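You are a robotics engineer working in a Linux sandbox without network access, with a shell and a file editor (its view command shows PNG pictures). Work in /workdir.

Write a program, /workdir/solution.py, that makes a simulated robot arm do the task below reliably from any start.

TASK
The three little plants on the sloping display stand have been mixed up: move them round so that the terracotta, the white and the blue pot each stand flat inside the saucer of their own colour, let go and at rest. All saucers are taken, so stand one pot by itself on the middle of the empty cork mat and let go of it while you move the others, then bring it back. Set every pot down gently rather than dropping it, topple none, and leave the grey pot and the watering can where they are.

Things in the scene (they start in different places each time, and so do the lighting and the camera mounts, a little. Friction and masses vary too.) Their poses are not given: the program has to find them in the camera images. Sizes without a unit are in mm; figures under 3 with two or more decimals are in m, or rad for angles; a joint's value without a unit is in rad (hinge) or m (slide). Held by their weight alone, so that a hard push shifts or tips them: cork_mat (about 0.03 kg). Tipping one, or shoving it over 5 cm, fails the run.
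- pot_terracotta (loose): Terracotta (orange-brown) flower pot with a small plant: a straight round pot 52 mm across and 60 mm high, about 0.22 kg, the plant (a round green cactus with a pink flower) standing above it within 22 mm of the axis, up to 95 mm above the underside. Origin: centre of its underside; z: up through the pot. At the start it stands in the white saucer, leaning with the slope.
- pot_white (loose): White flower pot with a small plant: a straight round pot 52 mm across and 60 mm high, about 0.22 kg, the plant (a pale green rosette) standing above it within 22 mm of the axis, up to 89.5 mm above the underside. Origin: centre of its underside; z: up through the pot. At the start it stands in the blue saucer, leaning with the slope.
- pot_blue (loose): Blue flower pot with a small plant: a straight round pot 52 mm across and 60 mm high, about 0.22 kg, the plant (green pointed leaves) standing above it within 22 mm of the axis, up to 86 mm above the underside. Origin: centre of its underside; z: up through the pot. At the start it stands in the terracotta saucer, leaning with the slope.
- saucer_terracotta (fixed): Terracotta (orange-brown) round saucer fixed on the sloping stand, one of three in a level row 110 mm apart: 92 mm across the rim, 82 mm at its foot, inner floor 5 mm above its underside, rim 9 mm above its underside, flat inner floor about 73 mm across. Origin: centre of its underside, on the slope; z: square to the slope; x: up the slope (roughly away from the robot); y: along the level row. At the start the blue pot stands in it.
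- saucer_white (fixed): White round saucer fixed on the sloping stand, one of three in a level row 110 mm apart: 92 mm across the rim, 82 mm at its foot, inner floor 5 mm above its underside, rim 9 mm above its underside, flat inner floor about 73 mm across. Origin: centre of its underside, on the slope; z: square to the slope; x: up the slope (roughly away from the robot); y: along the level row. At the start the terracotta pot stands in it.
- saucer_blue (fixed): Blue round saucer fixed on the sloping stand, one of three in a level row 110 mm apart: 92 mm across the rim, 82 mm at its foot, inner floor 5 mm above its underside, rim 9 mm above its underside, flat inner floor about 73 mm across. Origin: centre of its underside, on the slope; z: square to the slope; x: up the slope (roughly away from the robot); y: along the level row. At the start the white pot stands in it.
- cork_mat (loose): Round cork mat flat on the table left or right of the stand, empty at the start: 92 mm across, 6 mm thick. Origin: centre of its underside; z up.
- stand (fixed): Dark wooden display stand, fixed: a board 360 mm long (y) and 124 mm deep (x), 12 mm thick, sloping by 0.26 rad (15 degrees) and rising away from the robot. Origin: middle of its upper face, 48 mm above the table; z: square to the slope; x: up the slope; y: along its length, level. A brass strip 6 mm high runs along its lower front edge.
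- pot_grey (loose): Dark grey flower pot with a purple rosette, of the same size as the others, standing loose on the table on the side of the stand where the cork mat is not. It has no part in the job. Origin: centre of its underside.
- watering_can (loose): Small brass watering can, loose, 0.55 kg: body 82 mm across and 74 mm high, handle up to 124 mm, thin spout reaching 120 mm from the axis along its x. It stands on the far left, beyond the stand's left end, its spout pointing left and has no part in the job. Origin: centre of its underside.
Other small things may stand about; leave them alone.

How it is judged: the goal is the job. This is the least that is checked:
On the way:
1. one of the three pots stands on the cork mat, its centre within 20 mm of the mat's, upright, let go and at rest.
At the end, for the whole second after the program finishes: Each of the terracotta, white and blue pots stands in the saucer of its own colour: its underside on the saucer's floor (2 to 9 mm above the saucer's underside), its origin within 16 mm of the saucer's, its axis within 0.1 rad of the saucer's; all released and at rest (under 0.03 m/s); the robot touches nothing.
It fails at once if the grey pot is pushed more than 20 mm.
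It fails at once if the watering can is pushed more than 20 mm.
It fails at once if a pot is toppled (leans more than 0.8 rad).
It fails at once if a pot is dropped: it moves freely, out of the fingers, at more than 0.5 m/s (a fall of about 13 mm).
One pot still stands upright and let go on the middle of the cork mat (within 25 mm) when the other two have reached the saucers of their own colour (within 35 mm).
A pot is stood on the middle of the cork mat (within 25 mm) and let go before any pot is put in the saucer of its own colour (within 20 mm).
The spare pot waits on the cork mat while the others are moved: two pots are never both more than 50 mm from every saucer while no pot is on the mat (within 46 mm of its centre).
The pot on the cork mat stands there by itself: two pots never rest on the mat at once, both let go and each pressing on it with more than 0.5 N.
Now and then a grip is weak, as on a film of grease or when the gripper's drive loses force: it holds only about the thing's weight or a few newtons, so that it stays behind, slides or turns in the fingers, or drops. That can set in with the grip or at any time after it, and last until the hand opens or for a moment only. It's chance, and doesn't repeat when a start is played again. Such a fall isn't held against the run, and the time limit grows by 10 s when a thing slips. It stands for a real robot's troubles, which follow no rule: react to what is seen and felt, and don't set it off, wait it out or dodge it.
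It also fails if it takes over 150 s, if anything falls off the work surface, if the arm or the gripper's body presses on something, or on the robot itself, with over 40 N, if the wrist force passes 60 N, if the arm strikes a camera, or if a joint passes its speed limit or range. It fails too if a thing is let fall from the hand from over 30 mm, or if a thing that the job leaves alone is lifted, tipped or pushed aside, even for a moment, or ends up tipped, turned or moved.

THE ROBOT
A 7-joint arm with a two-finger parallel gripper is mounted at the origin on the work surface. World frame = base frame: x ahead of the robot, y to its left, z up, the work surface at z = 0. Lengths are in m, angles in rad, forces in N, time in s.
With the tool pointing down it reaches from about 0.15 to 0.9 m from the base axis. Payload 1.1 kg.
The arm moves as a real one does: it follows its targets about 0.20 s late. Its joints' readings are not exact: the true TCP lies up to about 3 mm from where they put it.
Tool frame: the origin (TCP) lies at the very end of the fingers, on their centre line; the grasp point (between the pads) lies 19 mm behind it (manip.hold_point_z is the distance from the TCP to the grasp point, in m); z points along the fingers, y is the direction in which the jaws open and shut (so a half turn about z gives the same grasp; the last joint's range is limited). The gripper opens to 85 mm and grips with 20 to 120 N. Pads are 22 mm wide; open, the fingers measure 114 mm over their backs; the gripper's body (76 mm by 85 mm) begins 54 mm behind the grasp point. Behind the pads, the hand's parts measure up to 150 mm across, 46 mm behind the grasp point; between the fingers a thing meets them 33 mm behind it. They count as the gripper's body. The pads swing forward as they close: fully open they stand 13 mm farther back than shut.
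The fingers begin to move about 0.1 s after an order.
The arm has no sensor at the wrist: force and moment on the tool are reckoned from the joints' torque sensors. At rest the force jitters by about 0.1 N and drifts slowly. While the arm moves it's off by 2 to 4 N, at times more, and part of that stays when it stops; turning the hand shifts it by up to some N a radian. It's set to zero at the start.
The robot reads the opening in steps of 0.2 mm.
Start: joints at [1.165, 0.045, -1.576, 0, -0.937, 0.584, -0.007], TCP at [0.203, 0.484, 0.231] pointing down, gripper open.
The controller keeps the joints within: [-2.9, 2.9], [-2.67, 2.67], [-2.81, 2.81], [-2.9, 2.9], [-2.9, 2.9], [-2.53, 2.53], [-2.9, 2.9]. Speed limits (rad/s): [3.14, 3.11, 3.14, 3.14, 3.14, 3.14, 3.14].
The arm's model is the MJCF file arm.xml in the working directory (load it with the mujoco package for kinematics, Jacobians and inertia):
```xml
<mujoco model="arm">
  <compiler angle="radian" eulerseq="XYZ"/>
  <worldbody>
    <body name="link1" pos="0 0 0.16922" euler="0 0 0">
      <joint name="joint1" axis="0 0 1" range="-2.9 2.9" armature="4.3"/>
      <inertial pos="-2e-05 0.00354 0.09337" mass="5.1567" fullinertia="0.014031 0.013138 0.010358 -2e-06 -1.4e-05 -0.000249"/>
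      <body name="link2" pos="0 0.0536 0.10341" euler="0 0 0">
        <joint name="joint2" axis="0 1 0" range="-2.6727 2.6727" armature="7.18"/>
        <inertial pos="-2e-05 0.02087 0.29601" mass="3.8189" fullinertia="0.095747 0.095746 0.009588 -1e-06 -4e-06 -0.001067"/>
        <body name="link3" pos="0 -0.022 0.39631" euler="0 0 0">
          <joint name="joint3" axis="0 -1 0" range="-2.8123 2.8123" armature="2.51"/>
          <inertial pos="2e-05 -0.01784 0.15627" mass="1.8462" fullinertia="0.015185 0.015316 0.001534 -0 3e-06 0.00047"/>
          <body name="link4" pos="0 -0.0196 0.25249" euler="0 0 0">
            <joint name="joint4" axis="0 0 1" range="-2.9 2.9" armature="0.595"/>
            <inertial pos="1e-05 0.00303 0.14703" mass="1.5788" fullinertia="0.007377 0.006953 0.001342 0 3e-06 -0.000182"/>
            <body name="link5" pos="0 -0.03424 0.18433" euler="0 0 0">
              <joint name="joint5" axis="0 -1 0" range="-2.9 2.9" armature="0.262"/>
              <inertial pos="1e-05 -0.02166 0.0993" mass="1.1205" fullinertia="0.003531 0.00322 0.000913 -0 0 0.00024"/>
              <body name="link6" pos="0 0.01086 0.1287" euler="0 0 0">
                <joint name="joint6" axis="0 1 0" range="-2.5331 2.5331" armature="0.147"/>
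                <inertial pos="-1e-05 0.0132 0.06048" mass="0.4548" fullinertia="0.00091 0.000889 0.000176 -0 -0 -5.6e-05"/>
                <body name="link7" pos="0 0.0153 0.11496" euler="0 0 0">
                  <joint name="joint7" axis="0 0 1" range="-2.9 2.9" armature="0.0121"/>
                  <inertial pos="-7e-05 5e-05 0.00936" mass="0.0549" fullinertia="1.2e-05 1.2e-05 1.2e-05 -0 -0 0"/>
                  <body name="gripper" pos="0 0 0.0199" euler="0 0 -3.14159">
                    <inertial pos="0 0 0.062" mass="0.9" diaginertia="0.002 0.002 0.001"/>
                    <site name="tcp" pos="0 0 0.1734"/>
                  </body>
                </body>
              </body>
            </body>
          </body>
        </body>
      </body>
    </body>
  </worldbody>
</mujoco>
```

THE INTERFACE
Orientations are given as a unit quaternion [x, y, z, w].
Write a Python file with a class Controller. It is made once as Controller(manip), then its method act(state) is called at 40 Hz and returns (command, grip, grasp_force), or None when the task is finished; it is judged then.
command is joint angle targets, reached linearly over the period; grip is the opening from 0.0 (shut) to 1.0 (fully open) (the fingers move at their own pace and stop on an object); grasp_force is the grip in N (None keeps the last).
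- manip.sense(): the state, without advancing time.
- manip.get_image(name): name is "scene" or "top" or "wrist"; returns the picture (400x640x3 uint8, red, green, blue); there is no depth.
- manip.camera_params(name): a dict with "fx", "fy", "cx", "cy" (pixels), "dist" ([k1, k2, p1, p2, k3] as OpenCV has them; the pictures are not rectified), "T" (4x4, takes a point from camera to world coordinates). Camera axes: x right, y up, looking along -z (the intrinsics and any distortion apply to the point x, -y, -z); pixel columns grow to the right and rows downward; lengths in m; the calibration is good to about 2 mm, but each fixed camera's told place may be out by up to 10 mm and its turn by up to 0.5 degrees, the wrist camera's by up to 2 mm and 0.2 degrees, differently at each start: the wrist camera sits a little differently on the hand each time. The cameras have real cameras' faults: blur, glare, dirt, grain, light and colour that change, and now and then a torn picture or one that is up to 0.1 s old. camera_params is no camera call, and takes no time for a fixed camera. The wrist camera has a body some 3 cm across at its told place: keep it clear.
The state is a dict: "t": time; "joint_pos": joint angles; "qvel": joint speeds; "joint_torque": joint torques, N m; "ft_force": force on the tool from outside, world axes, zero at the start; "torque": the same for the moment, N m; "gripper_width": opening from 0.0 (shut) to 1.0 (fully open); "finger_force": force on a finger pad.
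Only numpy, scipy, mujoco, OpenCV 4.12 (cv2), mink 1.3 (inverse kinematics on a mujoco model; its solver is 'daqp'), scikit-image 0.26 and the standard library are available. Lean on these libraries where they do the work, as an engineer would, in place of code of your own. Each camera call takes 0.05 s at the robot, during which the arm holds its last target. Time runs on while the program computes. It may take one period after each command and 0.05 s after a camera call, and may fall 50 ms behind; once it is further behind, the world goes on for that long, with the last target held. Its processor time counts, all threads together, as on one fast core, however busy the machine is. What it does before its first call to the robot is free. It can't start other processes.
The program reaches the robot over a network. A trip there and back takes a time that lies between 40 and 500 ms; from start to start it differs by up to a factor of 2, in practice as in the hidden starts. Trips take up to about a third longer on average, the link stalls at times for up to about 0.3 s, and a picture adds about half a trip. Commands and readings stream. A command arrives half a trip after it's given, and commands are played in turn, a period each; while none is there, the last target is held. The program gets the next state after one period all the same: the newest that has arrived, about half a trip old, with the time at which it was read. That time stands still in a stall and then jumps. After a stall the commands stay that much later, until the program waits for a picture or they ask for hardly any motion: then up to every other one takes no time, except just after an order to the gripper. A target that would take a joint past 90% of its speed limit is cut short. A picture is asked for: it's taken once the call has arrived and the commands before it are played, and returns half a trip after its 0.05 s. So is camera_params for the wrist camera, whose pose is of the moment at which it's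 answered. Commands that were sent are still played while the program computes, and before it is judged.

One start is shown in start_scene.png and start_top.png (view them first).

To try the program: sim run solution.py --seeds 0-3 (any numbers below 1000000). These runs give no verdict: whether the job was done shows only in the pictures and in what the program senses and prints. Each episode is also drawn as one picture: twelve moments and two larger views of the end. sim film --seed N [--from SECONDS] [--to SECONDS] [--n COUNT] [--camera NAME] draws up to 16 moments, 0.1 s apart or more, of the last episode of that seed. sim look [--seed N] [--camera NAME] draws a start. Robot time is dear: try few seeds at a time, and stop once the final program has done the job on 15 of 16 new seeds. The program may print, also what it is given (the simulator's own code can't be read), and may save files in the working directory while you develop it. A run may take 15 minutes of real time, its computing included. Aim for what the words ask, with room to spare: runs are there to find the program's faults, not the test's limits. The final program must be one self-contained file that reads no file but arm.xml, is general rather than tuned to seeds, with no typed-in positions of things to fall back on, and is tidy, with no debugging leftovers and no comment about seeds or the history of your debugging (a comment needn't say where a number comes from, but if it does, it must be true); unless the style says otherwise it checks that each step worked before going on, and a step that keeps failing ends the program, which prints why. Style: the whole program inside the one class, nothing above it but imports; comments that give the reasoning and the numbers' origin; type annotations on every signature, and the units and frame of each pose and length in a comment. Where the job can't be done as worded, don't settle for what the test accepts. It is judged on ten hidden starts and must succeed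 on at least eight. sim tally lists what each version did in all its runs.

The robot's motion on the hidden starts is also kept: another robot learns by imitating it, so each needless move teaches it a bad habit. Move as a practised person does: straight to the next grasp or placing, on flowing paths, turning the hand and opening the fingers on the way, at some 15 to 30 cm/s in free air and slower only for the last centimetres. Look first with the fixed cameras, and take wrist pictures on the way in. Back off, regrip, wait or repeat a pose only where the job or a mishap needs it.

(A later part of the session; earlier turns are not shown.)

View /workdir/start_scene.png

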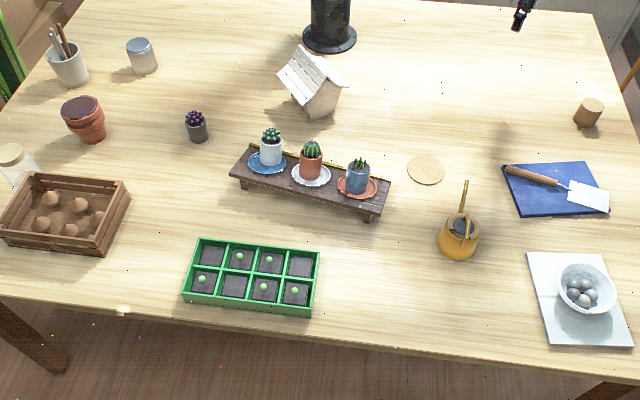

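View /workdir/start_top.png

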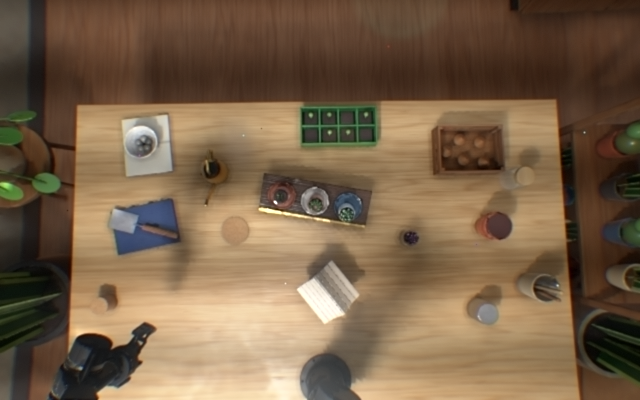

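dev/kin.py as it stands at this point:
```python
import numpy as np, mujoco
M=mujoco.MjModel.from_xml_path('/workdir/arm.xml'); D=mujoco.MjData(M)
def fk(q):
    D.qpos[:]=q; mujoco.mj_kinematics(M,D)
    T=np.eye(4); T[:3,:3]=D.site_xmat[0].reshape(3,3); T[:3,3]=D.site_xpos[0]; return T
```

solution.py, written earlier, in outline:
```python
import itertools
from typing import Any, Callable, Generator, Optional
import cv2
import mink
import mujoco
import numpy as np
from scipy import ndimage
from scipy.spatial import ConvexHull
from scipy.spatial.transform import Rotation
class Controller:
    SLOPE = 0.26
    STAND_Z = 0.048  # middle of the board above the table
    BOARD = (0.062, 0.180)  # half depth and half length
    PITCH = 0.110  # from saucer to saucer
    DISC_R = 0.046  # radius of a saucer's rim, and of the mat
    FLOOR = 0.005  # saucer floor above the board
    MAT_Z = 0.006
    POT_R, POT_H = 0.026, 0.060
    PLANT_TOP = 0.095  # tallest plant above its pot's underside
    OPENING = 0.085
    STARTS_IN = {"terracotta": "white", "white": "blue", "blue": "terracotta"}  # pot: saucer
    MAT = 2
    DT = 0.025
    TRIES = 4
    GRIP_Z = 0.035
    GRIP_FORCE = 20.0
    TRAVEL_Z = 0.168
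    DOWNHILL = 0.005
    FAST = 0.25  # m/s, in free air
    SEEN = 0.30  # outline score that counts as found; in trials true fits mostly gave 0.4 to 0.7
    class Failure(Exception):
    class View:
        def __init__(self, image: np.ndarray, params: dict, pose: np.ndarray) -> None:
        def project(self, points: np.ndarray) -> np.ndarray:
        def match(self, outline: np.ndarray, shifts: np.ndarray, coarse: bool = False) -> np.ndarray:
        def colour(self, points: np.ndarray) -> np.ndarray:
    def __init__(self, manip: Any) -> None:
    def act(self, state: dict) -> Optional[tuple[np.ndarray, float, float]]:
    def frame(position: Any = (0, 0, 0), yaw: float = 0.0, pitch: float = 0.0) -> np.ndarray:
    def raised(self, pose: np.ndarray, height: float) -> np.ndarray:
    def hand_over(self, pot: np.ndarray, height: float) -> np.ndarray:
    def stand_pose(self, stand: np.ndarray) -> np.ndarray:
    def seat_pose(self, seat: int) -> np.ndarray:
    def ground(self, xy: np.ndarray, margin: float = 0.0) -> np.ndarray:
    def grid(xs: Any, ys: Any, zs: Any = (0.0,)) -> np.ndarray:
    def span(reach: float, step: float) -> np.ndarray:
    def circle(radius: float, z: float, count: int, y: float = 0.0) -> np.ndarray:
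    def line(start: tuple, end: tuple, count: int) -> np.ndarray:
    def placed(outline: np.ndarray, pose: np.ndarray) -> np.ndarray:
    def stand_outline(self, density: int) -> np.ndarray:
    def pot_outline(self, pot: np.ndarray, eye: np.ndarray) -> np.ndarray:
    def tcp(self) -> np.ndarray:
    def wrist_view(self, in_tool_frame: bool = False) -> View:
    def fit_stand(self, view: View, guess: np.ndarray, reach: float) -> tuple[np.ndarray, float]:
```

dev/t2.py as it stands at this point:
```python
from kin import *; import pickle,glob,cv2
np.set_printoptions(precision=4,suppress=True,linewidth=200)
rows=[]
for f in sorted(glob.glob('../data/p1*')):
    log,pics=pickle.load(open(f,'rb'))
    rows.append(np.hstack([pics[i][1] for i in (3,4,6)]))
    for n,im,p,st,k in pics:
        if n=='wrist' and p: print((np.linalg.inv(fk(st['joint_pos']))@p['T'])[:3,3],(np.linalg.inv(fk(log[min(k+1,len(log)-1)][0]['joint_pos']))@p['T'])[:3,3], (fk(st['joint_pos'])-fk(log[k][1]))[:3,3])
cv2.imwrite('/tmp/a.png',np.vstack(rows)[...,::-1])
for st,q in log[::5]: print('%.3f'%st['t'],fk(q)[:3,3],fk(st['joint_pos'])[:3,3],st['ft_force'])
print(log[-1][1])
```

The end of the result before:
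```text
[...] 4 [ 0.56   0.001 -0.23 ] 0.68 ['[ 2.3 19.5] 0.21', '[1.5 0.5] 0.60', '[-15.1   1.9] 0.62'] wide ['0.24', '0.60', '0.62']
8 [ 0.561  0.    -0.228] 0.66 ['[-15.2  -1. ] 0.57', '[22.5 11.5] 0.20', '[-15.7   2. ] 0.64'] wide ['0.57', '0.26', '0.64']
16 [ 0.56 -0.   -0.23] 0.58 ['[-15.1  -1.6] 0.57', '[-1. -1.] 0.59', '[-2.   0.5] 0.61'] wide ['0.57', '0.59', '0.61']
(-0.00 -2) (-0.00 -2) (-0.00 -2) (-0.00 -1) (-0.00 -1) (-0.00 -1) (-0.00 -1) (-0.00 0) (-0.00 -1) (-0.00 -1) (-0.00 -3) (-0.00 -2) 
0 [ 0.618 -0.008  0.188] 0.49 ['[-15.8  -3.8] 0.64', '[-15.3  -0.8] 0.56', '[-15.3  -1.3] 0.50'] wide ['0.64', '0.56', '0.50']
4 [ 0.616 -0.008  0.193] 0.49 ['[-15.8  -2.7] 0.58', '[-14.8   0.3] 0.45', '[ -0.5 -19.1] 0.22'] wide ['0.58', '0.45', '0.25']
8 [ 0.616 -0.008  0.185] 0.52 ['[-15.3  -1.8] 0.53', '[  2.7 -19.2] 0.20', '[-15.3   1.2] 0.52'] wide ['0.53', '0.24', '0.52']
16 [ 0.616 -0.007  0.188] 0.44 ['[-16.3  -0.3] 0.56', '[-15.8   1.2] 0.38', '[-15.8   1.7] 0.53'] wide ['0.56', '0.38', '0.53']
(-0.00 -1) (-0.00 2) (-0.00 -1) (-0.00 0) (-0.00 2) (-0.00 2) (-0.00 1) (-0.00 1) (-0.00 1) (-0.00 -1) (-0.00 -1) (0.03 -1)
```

```bash
cd /workdir; cat solution.py dev/wrap.py > dev/logged.py; sim run dev/logged.py --seeds 0-3
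```

```text
seed 0: ran (42.68 s, 0.53 s of it while the program computed)
  peaks (forces smoothed over 0.04 s; joint_speed as a share of its limit): {'wrist_N': 26.91, 'joint_speed': 0.19}
  printed:
      0.1 stand [ 0.608 -0.012 -0.25 ] 0.53
      0.1 stand [ 0.588 -0.012 -0.245] 0.43
      4.5 stand [ 0.602 -0.012 -0.233] 0.56
      4.5 pot -1 seat -1 [-2. -7.  0.] 0.44
     10.5 mat [-0.058  0.327] [-6.  8.]
     12.3 set True h -0.0 peak 8 1.9s
     15.1 pot 0 seat 0 [-15.9   1.5   0. ] 0.63
     20.5 set True h 0.4 peak 14 1.5s
     22.7 pot 1 seat 1 [-4.5  5.4  0. ] 0.61
    The pot has slipped in the fingers.
     27.2 hold [-1.  0. 32.] tilt -0.00 slide -3.0 w 50.6 f 21.3
     29.9 set False h 3.6 peak 26 2.8s
     31.3 stand [ 0.6   -0.007 -0.226] 0.39
     31.3 pot 1 seat 1 [ -16.8 -112.8   -0. ] 0.54
     33.6 pot -1 seat 2 [ 2.5 -1.   0. ] 0.36
     39.9 set True h -1.1 peak 11 1.8s
     41.2 pot -1 seat 1 [-9.5  7.5  0. ] 0.36
     41.2 pot 0 seat -1 [-16.6  -4.1   0. ] 0.44
     41.2 pot 1 seat 0 [-16.1  -0.6   0. ] 0.53
    All three pots stand in their own saucers.
    data/r_1799220895768.pkl
seed 1: ran (39.92 s, 0.4 s of it while the program computed)
  peaks (forces smoothed over 0.04 s; joint_speed as a share of its limit): {'wrist_N': 13.16, 'joint_speed': 0.19}
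  printed:
      0.1 stand [0.585 0.041 0.228] 0.53
      0.1 stand [0.6   0.029 0.23 ] 0.49
      4.7 stand [0.591 0.03  0.231] 0.52
      4.7 pot -1 seat -1 [-15.1   4.1  -0. ] 0.59
     10.7 mat [-0.091  0.264] [1. 7.]
     12.5 set True h -0.1 peak 10 1.8s
     15.1 pot 0 seat 0 [-3.3 -0.3 -0. ] 0.57
     20.7 set True h 0.5 peak 11 1.7s
     22.9 pot 1 seat 1 [-4.8 -2.6 -0. ] 0.46
     28.5 set True h 0.3 peak 12 1.7s
     30.9 pot -1 seat 2 [0.5 2.5 0. ] 0.46
     37.1 set True h -0.1 peak 14 1.7s
     38.4 pot -1 seat 1 [-15.6   3.6   0. ] 0.43
     38.4 pot 0 seat -1 [-16.6  -2.4  -0. ] 0.40
     38.4 pot 1 seat 0 [-4.5  1.  -0. ] 0.41
    All three pots stand in their own saucers.
    data/r_1799220890718.pkl
seed 2: ran (39.92 s, 0.48 s of it while the program computed)
  peaks (forces smoothed over 0.04 s; joint_speed as a share of its limit): {'wrist_N': 16.87, 'joint_speed': 0.19}
  printed:
      0.2 stand [ 0.581 -0.01  -0.208] 0.51
      0.2 stand [ 0.573 -0.002 -0.197] 0.47
      4.0 stand [ 0.572 -0.012 -0.201] 0.59
      4.0 pot 1 seat 1 [-15.8   3.5  -0. ] 0.63
      8.5 mat [-0.076  0.33 ] [-6.  1.]
     10.4 set True h -0.0 peak 11 1.8s
     13.1 pot 0 seat 0 [-1.9  1.7 -0. ] 0.60
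     18.7 set True h 0.1 peak 13 1.7s
     20.9 pot -1 seat -1 [-2.3 -3.7 -0. ] 0.47
     26.5 set True h 0.0 peak 14 1.8s
     29.2 pot 1 seat 2 [1. 5. 0.] 0.60
     37.0 set True h -0.2 peak 14 1.7s
     38.4 pot -1 seat 0 [-5.5  0.5 -0. ] 0.41
     38.4 pot 0 seat 1 [-14.8   2.6   0. ] 0.49
     38.4 pot 1 seat -1 [-15.8  -0.9   0. ] 0.61
    All three pots stand in their own saucers.
    data/r_1799220890717.pkl
seed 3: ran (39.06 s, 0.46 s of it while the program computed)
  peaks (forces smoothed over 0.04 s; joint_speed as a share of its limit): {'wrist_N': 15.75, 'joint_speed': 0.2}
  printed:
      0.1 stand [ 0.559 -0.022  0.043] 0.48
      0.1 stand [ 0.562 -0.016  0.045] 0.47
      3.8 stand [ 0.56  -0.016  0.046] 0.52
      3.8 pot 1 seat 1 [-3.5 -5.  -0. ] 0.42
      9.7 mat [-0.07  -0.309] [-4. -9.]
     11.7 set True h -0.2 peak 7 2.0s
     14.4 pot 0 seat 0 [-15.7   3.9   0. ] 0.59
     20.0 set True h -0.1 peak 11 1.7s
     22.1 pot -1 seat -1 [ 5.  -3.5 -0. ] 0.56
     27.7 set True h -0.2 peak 11 1.7s
     30.2 pot 1 seat 2 [ 2. -1.  0.] 0.50
     36.3 set True h 0.2 peak 12 1.6s
     37.6 pot -1 seat 0 [-15.2   2.   -0. ] 0.46
     37.6 pot 0 seat 1 [-15.2   3.5   0. ] 0.52
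     37.6 pot 1 seat -1 [-5.  -0.5  0. ] 0.48
    All three pots stand in their own saucers.
    data/r_1799220890450.pkl
seed 0 drawn, picture: /workdir/pics/film_11_0.png
seed 1 drawn, picture: /workdir/pics/film_11_1.png
seed 2 drawn, picture: /workdir/pics/film_11_2.png
seed 3 drawn, picture: /workdir/pics/film_11_3.png
4 run
```

```bash
cd /workdir; cat > dev/show.py <<'E'
import sys,pickle,cv2,numpy as np
d=pickle.load(open(sys.argv[1],'rb')); W=[p for p in d['pics'] if p[0]=='wrist']
a,b=int(sys.argv[2]),int(sys.argv[3]); ims=[]
for i,p in list(enumerate(W))[a:b]:
    im=np.clip(p[1]*min(2.5,100/p[1].mean()),0,255).astype(np.uint8)[60:360].copy(); cv2.putText(im,'%d %s %.1f'%(i,p[4],p[3]['t']),(5,20),0,.6,(0,255,255),2); ims.append(im)
while len(ims)%3: ims.append(ims[0]*0)
cv2.imwrite('/tmp/a.png',np.vstack([np.hstack(ims[k:k+3]) for k in range(0,len(ims),3)])[...,::-1])
E
python dev/show.py data/r_1799220895768.pkl 7 22
```

View /tmp/a.png

View /workdir/pics/film_11_0.png

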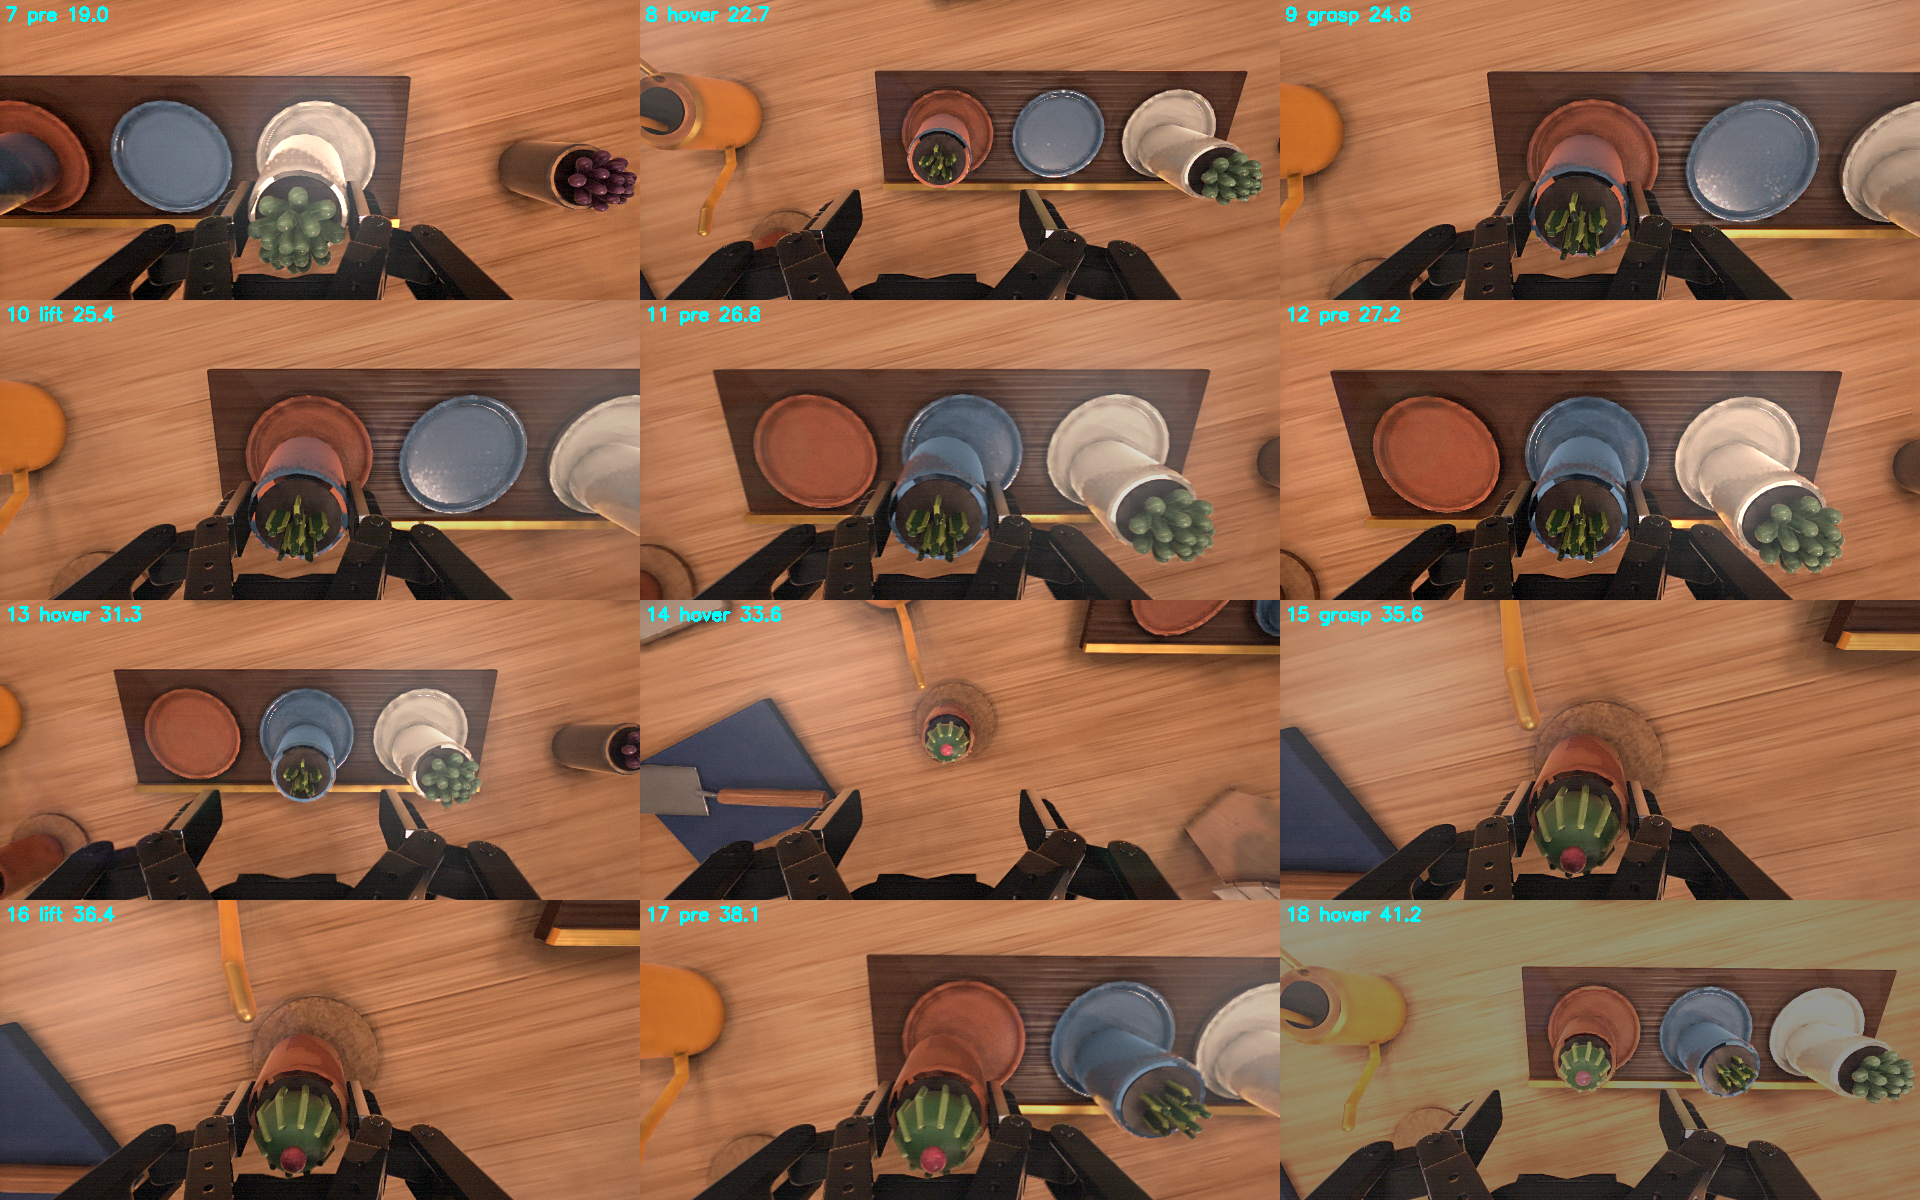

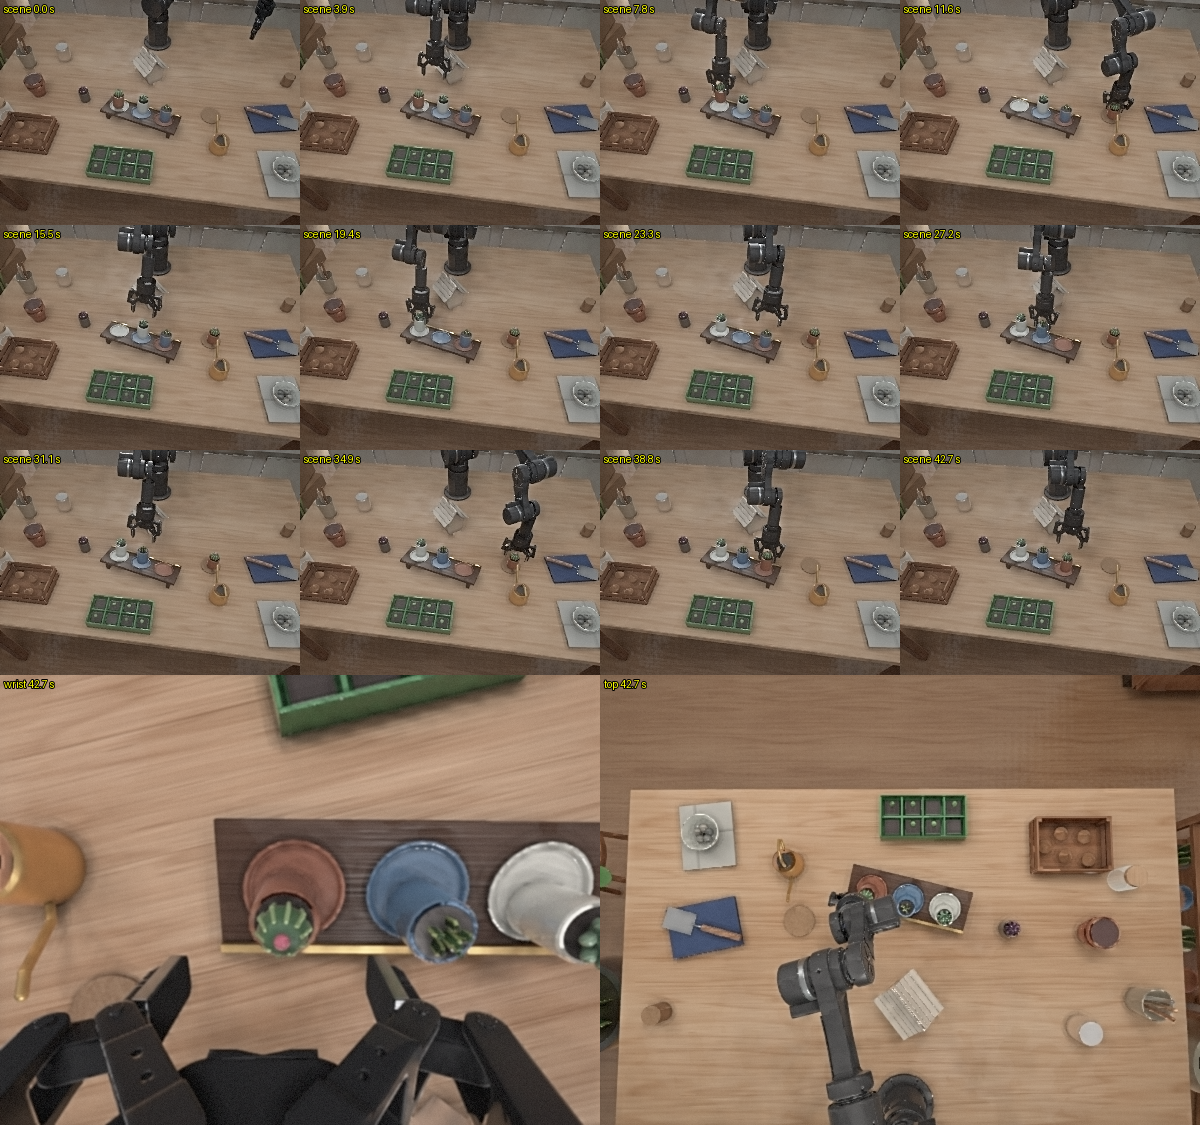

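```bash
cd /workdir; cat > dev/t8.py <<'E'
import os,sys; os.chdir('/workdir'); sys.path.insert(0,'.'); sys.path.insert(0,'dev')
from solution import *; import pickle,glob,time
from kin import fk
np.set_printoptions(precision=1,suppress=True,linewidth=220)
for f in sorted(glob.glob('data/r_*')):
    d=pickle.load(open(f,'rb')); log=d['log']; ts=np.array([l[0]['t'] for l in log]); print(f)
    c=Controller(None); c.mount=d['mount']; c.stand=d['stand']; c.mat=d['mat']
    for n,im,_,st,tag in d['pics']:
        if tag=='hover':
            k=np.searchsorted(ts,st['t']-1e-6)-1; T=fk(log[k][1]); e=(fk(st['joint_pos'])-T)[:3,3]*1e3
            v=c.View(im,d['wp'],fk(st['joint_pos'])@c.mount); s,sc=c.fit_stand(v,c.stand,.022)
            o=c.placed(c.stand_outline(3),c.stand_pose(s)); sh=c.grid(c.span(.005,.0005),c.span(.005,.0005),c.span(.012,.001)); m=v.match(o,sh)
            print('  %.1f'%st['t'],'err',e,'before',[round(np.linalg.norm((fk(log[j][0]['joint_pos'])-T)[:3,3])*1e3,1) for j in(k-4,k)],'v %.3f'%np.abs(st['qvel']).max(),s*1e3,'%.2f'%sc,sh[m.argmax()]*1e3,'%.2f'%m.max())
    ref=None;out=[]
    for n,im,_,st,tag in d['pics']:
        if tag=='grasp': ref=c.View(im,d['wp'],c.mount)
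        if tag in('lift','pre'):
            v=c.View(im,d['wp'],c.mount); col,row=ref.project(np.array([0,0,.035-.072])).astype(int); r=[]
            for mode in(0,1,2):
                def G(x):
                    x=x.rgb
                    if mode==0: return x@np.float32([-.75,1,-.25])
                    g=(x[...,1]-np.maximum(x[...,0]*.85,x[...,2]))
                    return np.maximum(g,0) if mode==1 else np.maximum(g,0)/(x.sum(2)+20)
                m=cv2.matchTemplate(G(v)[row-92:row+62,col-46:col+46],G(ref)[row-32:row+32,col-36:col+36],cv2.TM_CCOEFF_NORMED); _,l,_,p=cv2.minMaxLoc(m); r.append('%.2f/%d'%(l,p[1]-60))
            out.append(' '.join(r))
    print(' | '.join(out))
# spout tip
def ray(i,u):
    p=W[i]; T=fk(p[3]['joint_pos'])@d['mount']; w=d['wp']; return T[:3,3],T[:3,:3]@np.array([(u[0]-w['cx'])/w['fx'],-(u[1]+60-w['cy'])/w['fy'],-1])
d=pickle.load(open('data/r_1799220895768.pkl','rb')); W=[p for p in d['pics'] if p[0]=='wrist']
A=np.zeros((3,3));b=np.zeros(3)
for i,u in[(14,(282,86)),(15,(250,124)),(8,(66,232))]:
    o,r=ray(i,u); r/=np.linalg.norm(r); P=np.eye(3)-np.outer(r,r); A+=P;b+=P@o
print('spout',np.linalg.solve(A,b)*1e3,'mat',(d['stand'][:2]+d['mat'])*1e3)
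E
python dev/t8.py | sed 's/np.float64//g'
```

```text
data/r_1799220890450.pkl
  3.8 err [-1.2  0.4  0.2] before [(20.2), (9.4)] v 0.011 [560.  -15.6  46.2] 0.52 [-0.   0.5  2. ] 0.60
  14.4 err [-0.2 -1.   0.6] before [(18.6), (6.9)] v 0.015 [558.  -14.6  48.7] 0.64 [-0. -0.  2.] 0.67
  22.1 err [-0.5  1.2  0.3] before [(18.3), (7.4)] v 0.012 [557.5 -14.6  48.7] 0.66 [-0. -1.  2.] 0.71
  30.2 err [0.1 1.3 0.5] before [(17.1), (7.1)] v 0.010 [555.5 -13.1  51.2] 0.29 [-0. -1.  1.] 0.29
  37.6 err [-0.3  0.2 -1.1] before [(12.2), (5.0)] v 0.006 [557.  -14.1  48.7] 0.51 [-0. -1.  3.] 0.63
0.99/0 0.99/0 0.98/0 | 0.93/0 0.79/0 0.71/-1 | 0.99/0 0.99/0 0.97/0 | 0.97/0 0.96/0 0.78/0 | 0.97/0 0.96/0 0.95/0 | 0.93/1 0.95/0 0.94/0 | 0.98/0 0.94/-1 0.81/-3 | 0.96/0 0.86/-1 0.80/0
data/r_1799220890717.pkl
  4.0 err [-0.8  0.7  0.3] before [(18.7), (7.2)] v 0.008 [ 572.4  -12.1 -200.8] 0.59 [-0. -0.  1.] 0.61
  13.1 err [-0.4  0.6  0.1] before [(21.7), (7.5)] v 0.008 [ 571.4  -11.6 -198.3] 0.70 [-0. -0.  1.] 0.70
  20.9 err [-0.1  1.6  1.3] before [(43.3), (24.0)] v 0.030 [ 569.9  -13.1 -198.3] 0.71 [-0. -0.  0.] 0.71
  29.2 err [ 0.1 -1.9  0.5] before [(42.2), (20.9)] v 0.014 [ 572.4   -9.1 -195.8] 0.11 [-0.   0.5  1. ] 0.11
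  38.4 err [ 0.   0.7 -1.1] before [(29.0), (17.5)] v 0.013 [ 569.4  -11.1 -198.3] 0.59 [-0.  -0.5  2. ] 0.62
0.97/0 0.98/0 0.96/0 | 0.92/0 0.91/0 0.87/0 | 0.98/0 0.96/0 0.97/0 | 0.93/1 0.96/0 0.97/0 | 0.99/0 0.97/0 0.97/-1 | 0.99/0 0.90/-1 0.91/-1 | 0.98/0 0.97/0 0.91/0 | 0.88/0 0.72/0 0.44/0
data/r_1799220890718.pkl
  4.7 err [-0.4  0.7  0.3] before [(21.3), (9.5)] v 0.008 [590.7  29.6 231.1] 0.52 [-0.  -0.5  1. ] 0.55
  15.1 err [-0.4  0.8  0.4] before [(27.2), (8.9)] v 0.010 [591.7  28.6 236.1] 0.62 [-0. -0.  2.] 0.66
  22.9 err [ 0.5 -0.9  1.3] before [(23.5), (10.8)] v 0.009 [591.2  29.6 231.1] 0.64 [-0. -0.  2.] 0.67
  30.9 err [ 0.3 -1.4  0.5] before [(20.5), (8.3)] v 0.011 [593.2  29.1 228.6] 0.37 [-0. -0.  0.] 0.37
  38.4 err [-0.6  0.3 -1.5] before [(22.8), (8.1)] v 0.007 [592.2  28.6 233.6] 0.52 [-0.5  0.5  2. ] 0.61
0.97/0 0.99/0 0.90/0 | 0.70/0 0.64/0 0.30/-3 | 0.97/0 0.98/0 0.94/0 | 0.91/2 0.96/0 0.92/0 | 0.99/0 0.99/0 0.95/0 | 0.99/0 0.99/0 0.96/-1 | 0.99/0 0.99/0 0.96/0 | 0.88/0 0.84/0 0.75/0
data/r_1799220895768.pkl
  4.5 err [-0.6  0.7  0.3] before [(16.2), (6.4)] v 0.007 [ 602.1  -12.5 -233.5] 0.56 [-0.5 -1.   3. ] 0.65
  15.1 err [-0.3  0.8  0.1] before [(14.9), (5.2)] v 0.007 [ 601.6  -13.5 -233.5] 0.63 [-0.   0.5  2. ] 0.67
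  22.7 err [-0.4 -0.9  0.3] before [(27.0), (27.0)] v 0.008 [ 602.1  -13.5 -233.5] 0.66 [-0.   0.5  2. ] 0.69
  31.3 err [ 0.1 -0.8 -1.8] before [(52.9), (32.6)] v 0.016 [ 600.1   -7.5 -226. ] 0.39 [-2.  -3.5  7. ] 0.68
  33.6 err [-0.1 -2.3  0.1] before [(40.8), (23.9)] v 0.019 [ 603.6  -11.  -236. ] 0.20 [-0.  1.  1.] 0.20
  41.2 err [-0.3 -0.3 -1.4] before [(16.7), (6.0)] v 0.006 [ 601.6  -14.  -233.5] 0.59 [-0.   0.5  2. ] 0.64
0.99/0 0.98/0 0.98/0 | 0.96/0 0.89/0 0.89/0 | 0.95/0 0.95/0 0.93/0 | 0.94/0 0.92/0 0.81/0 | 0.88/3 0.78/2 0.81/2 | 0.88/5 0.78/3 0.82/3 | 0.88/5 0.75/3 0.80/3 | 1.00/0 0.98/0 0.98/0 | 0.98/0 0.92/-1 0.91/-1
spout [590.7 333.7  79.1] mat [537.6 321. ]
```

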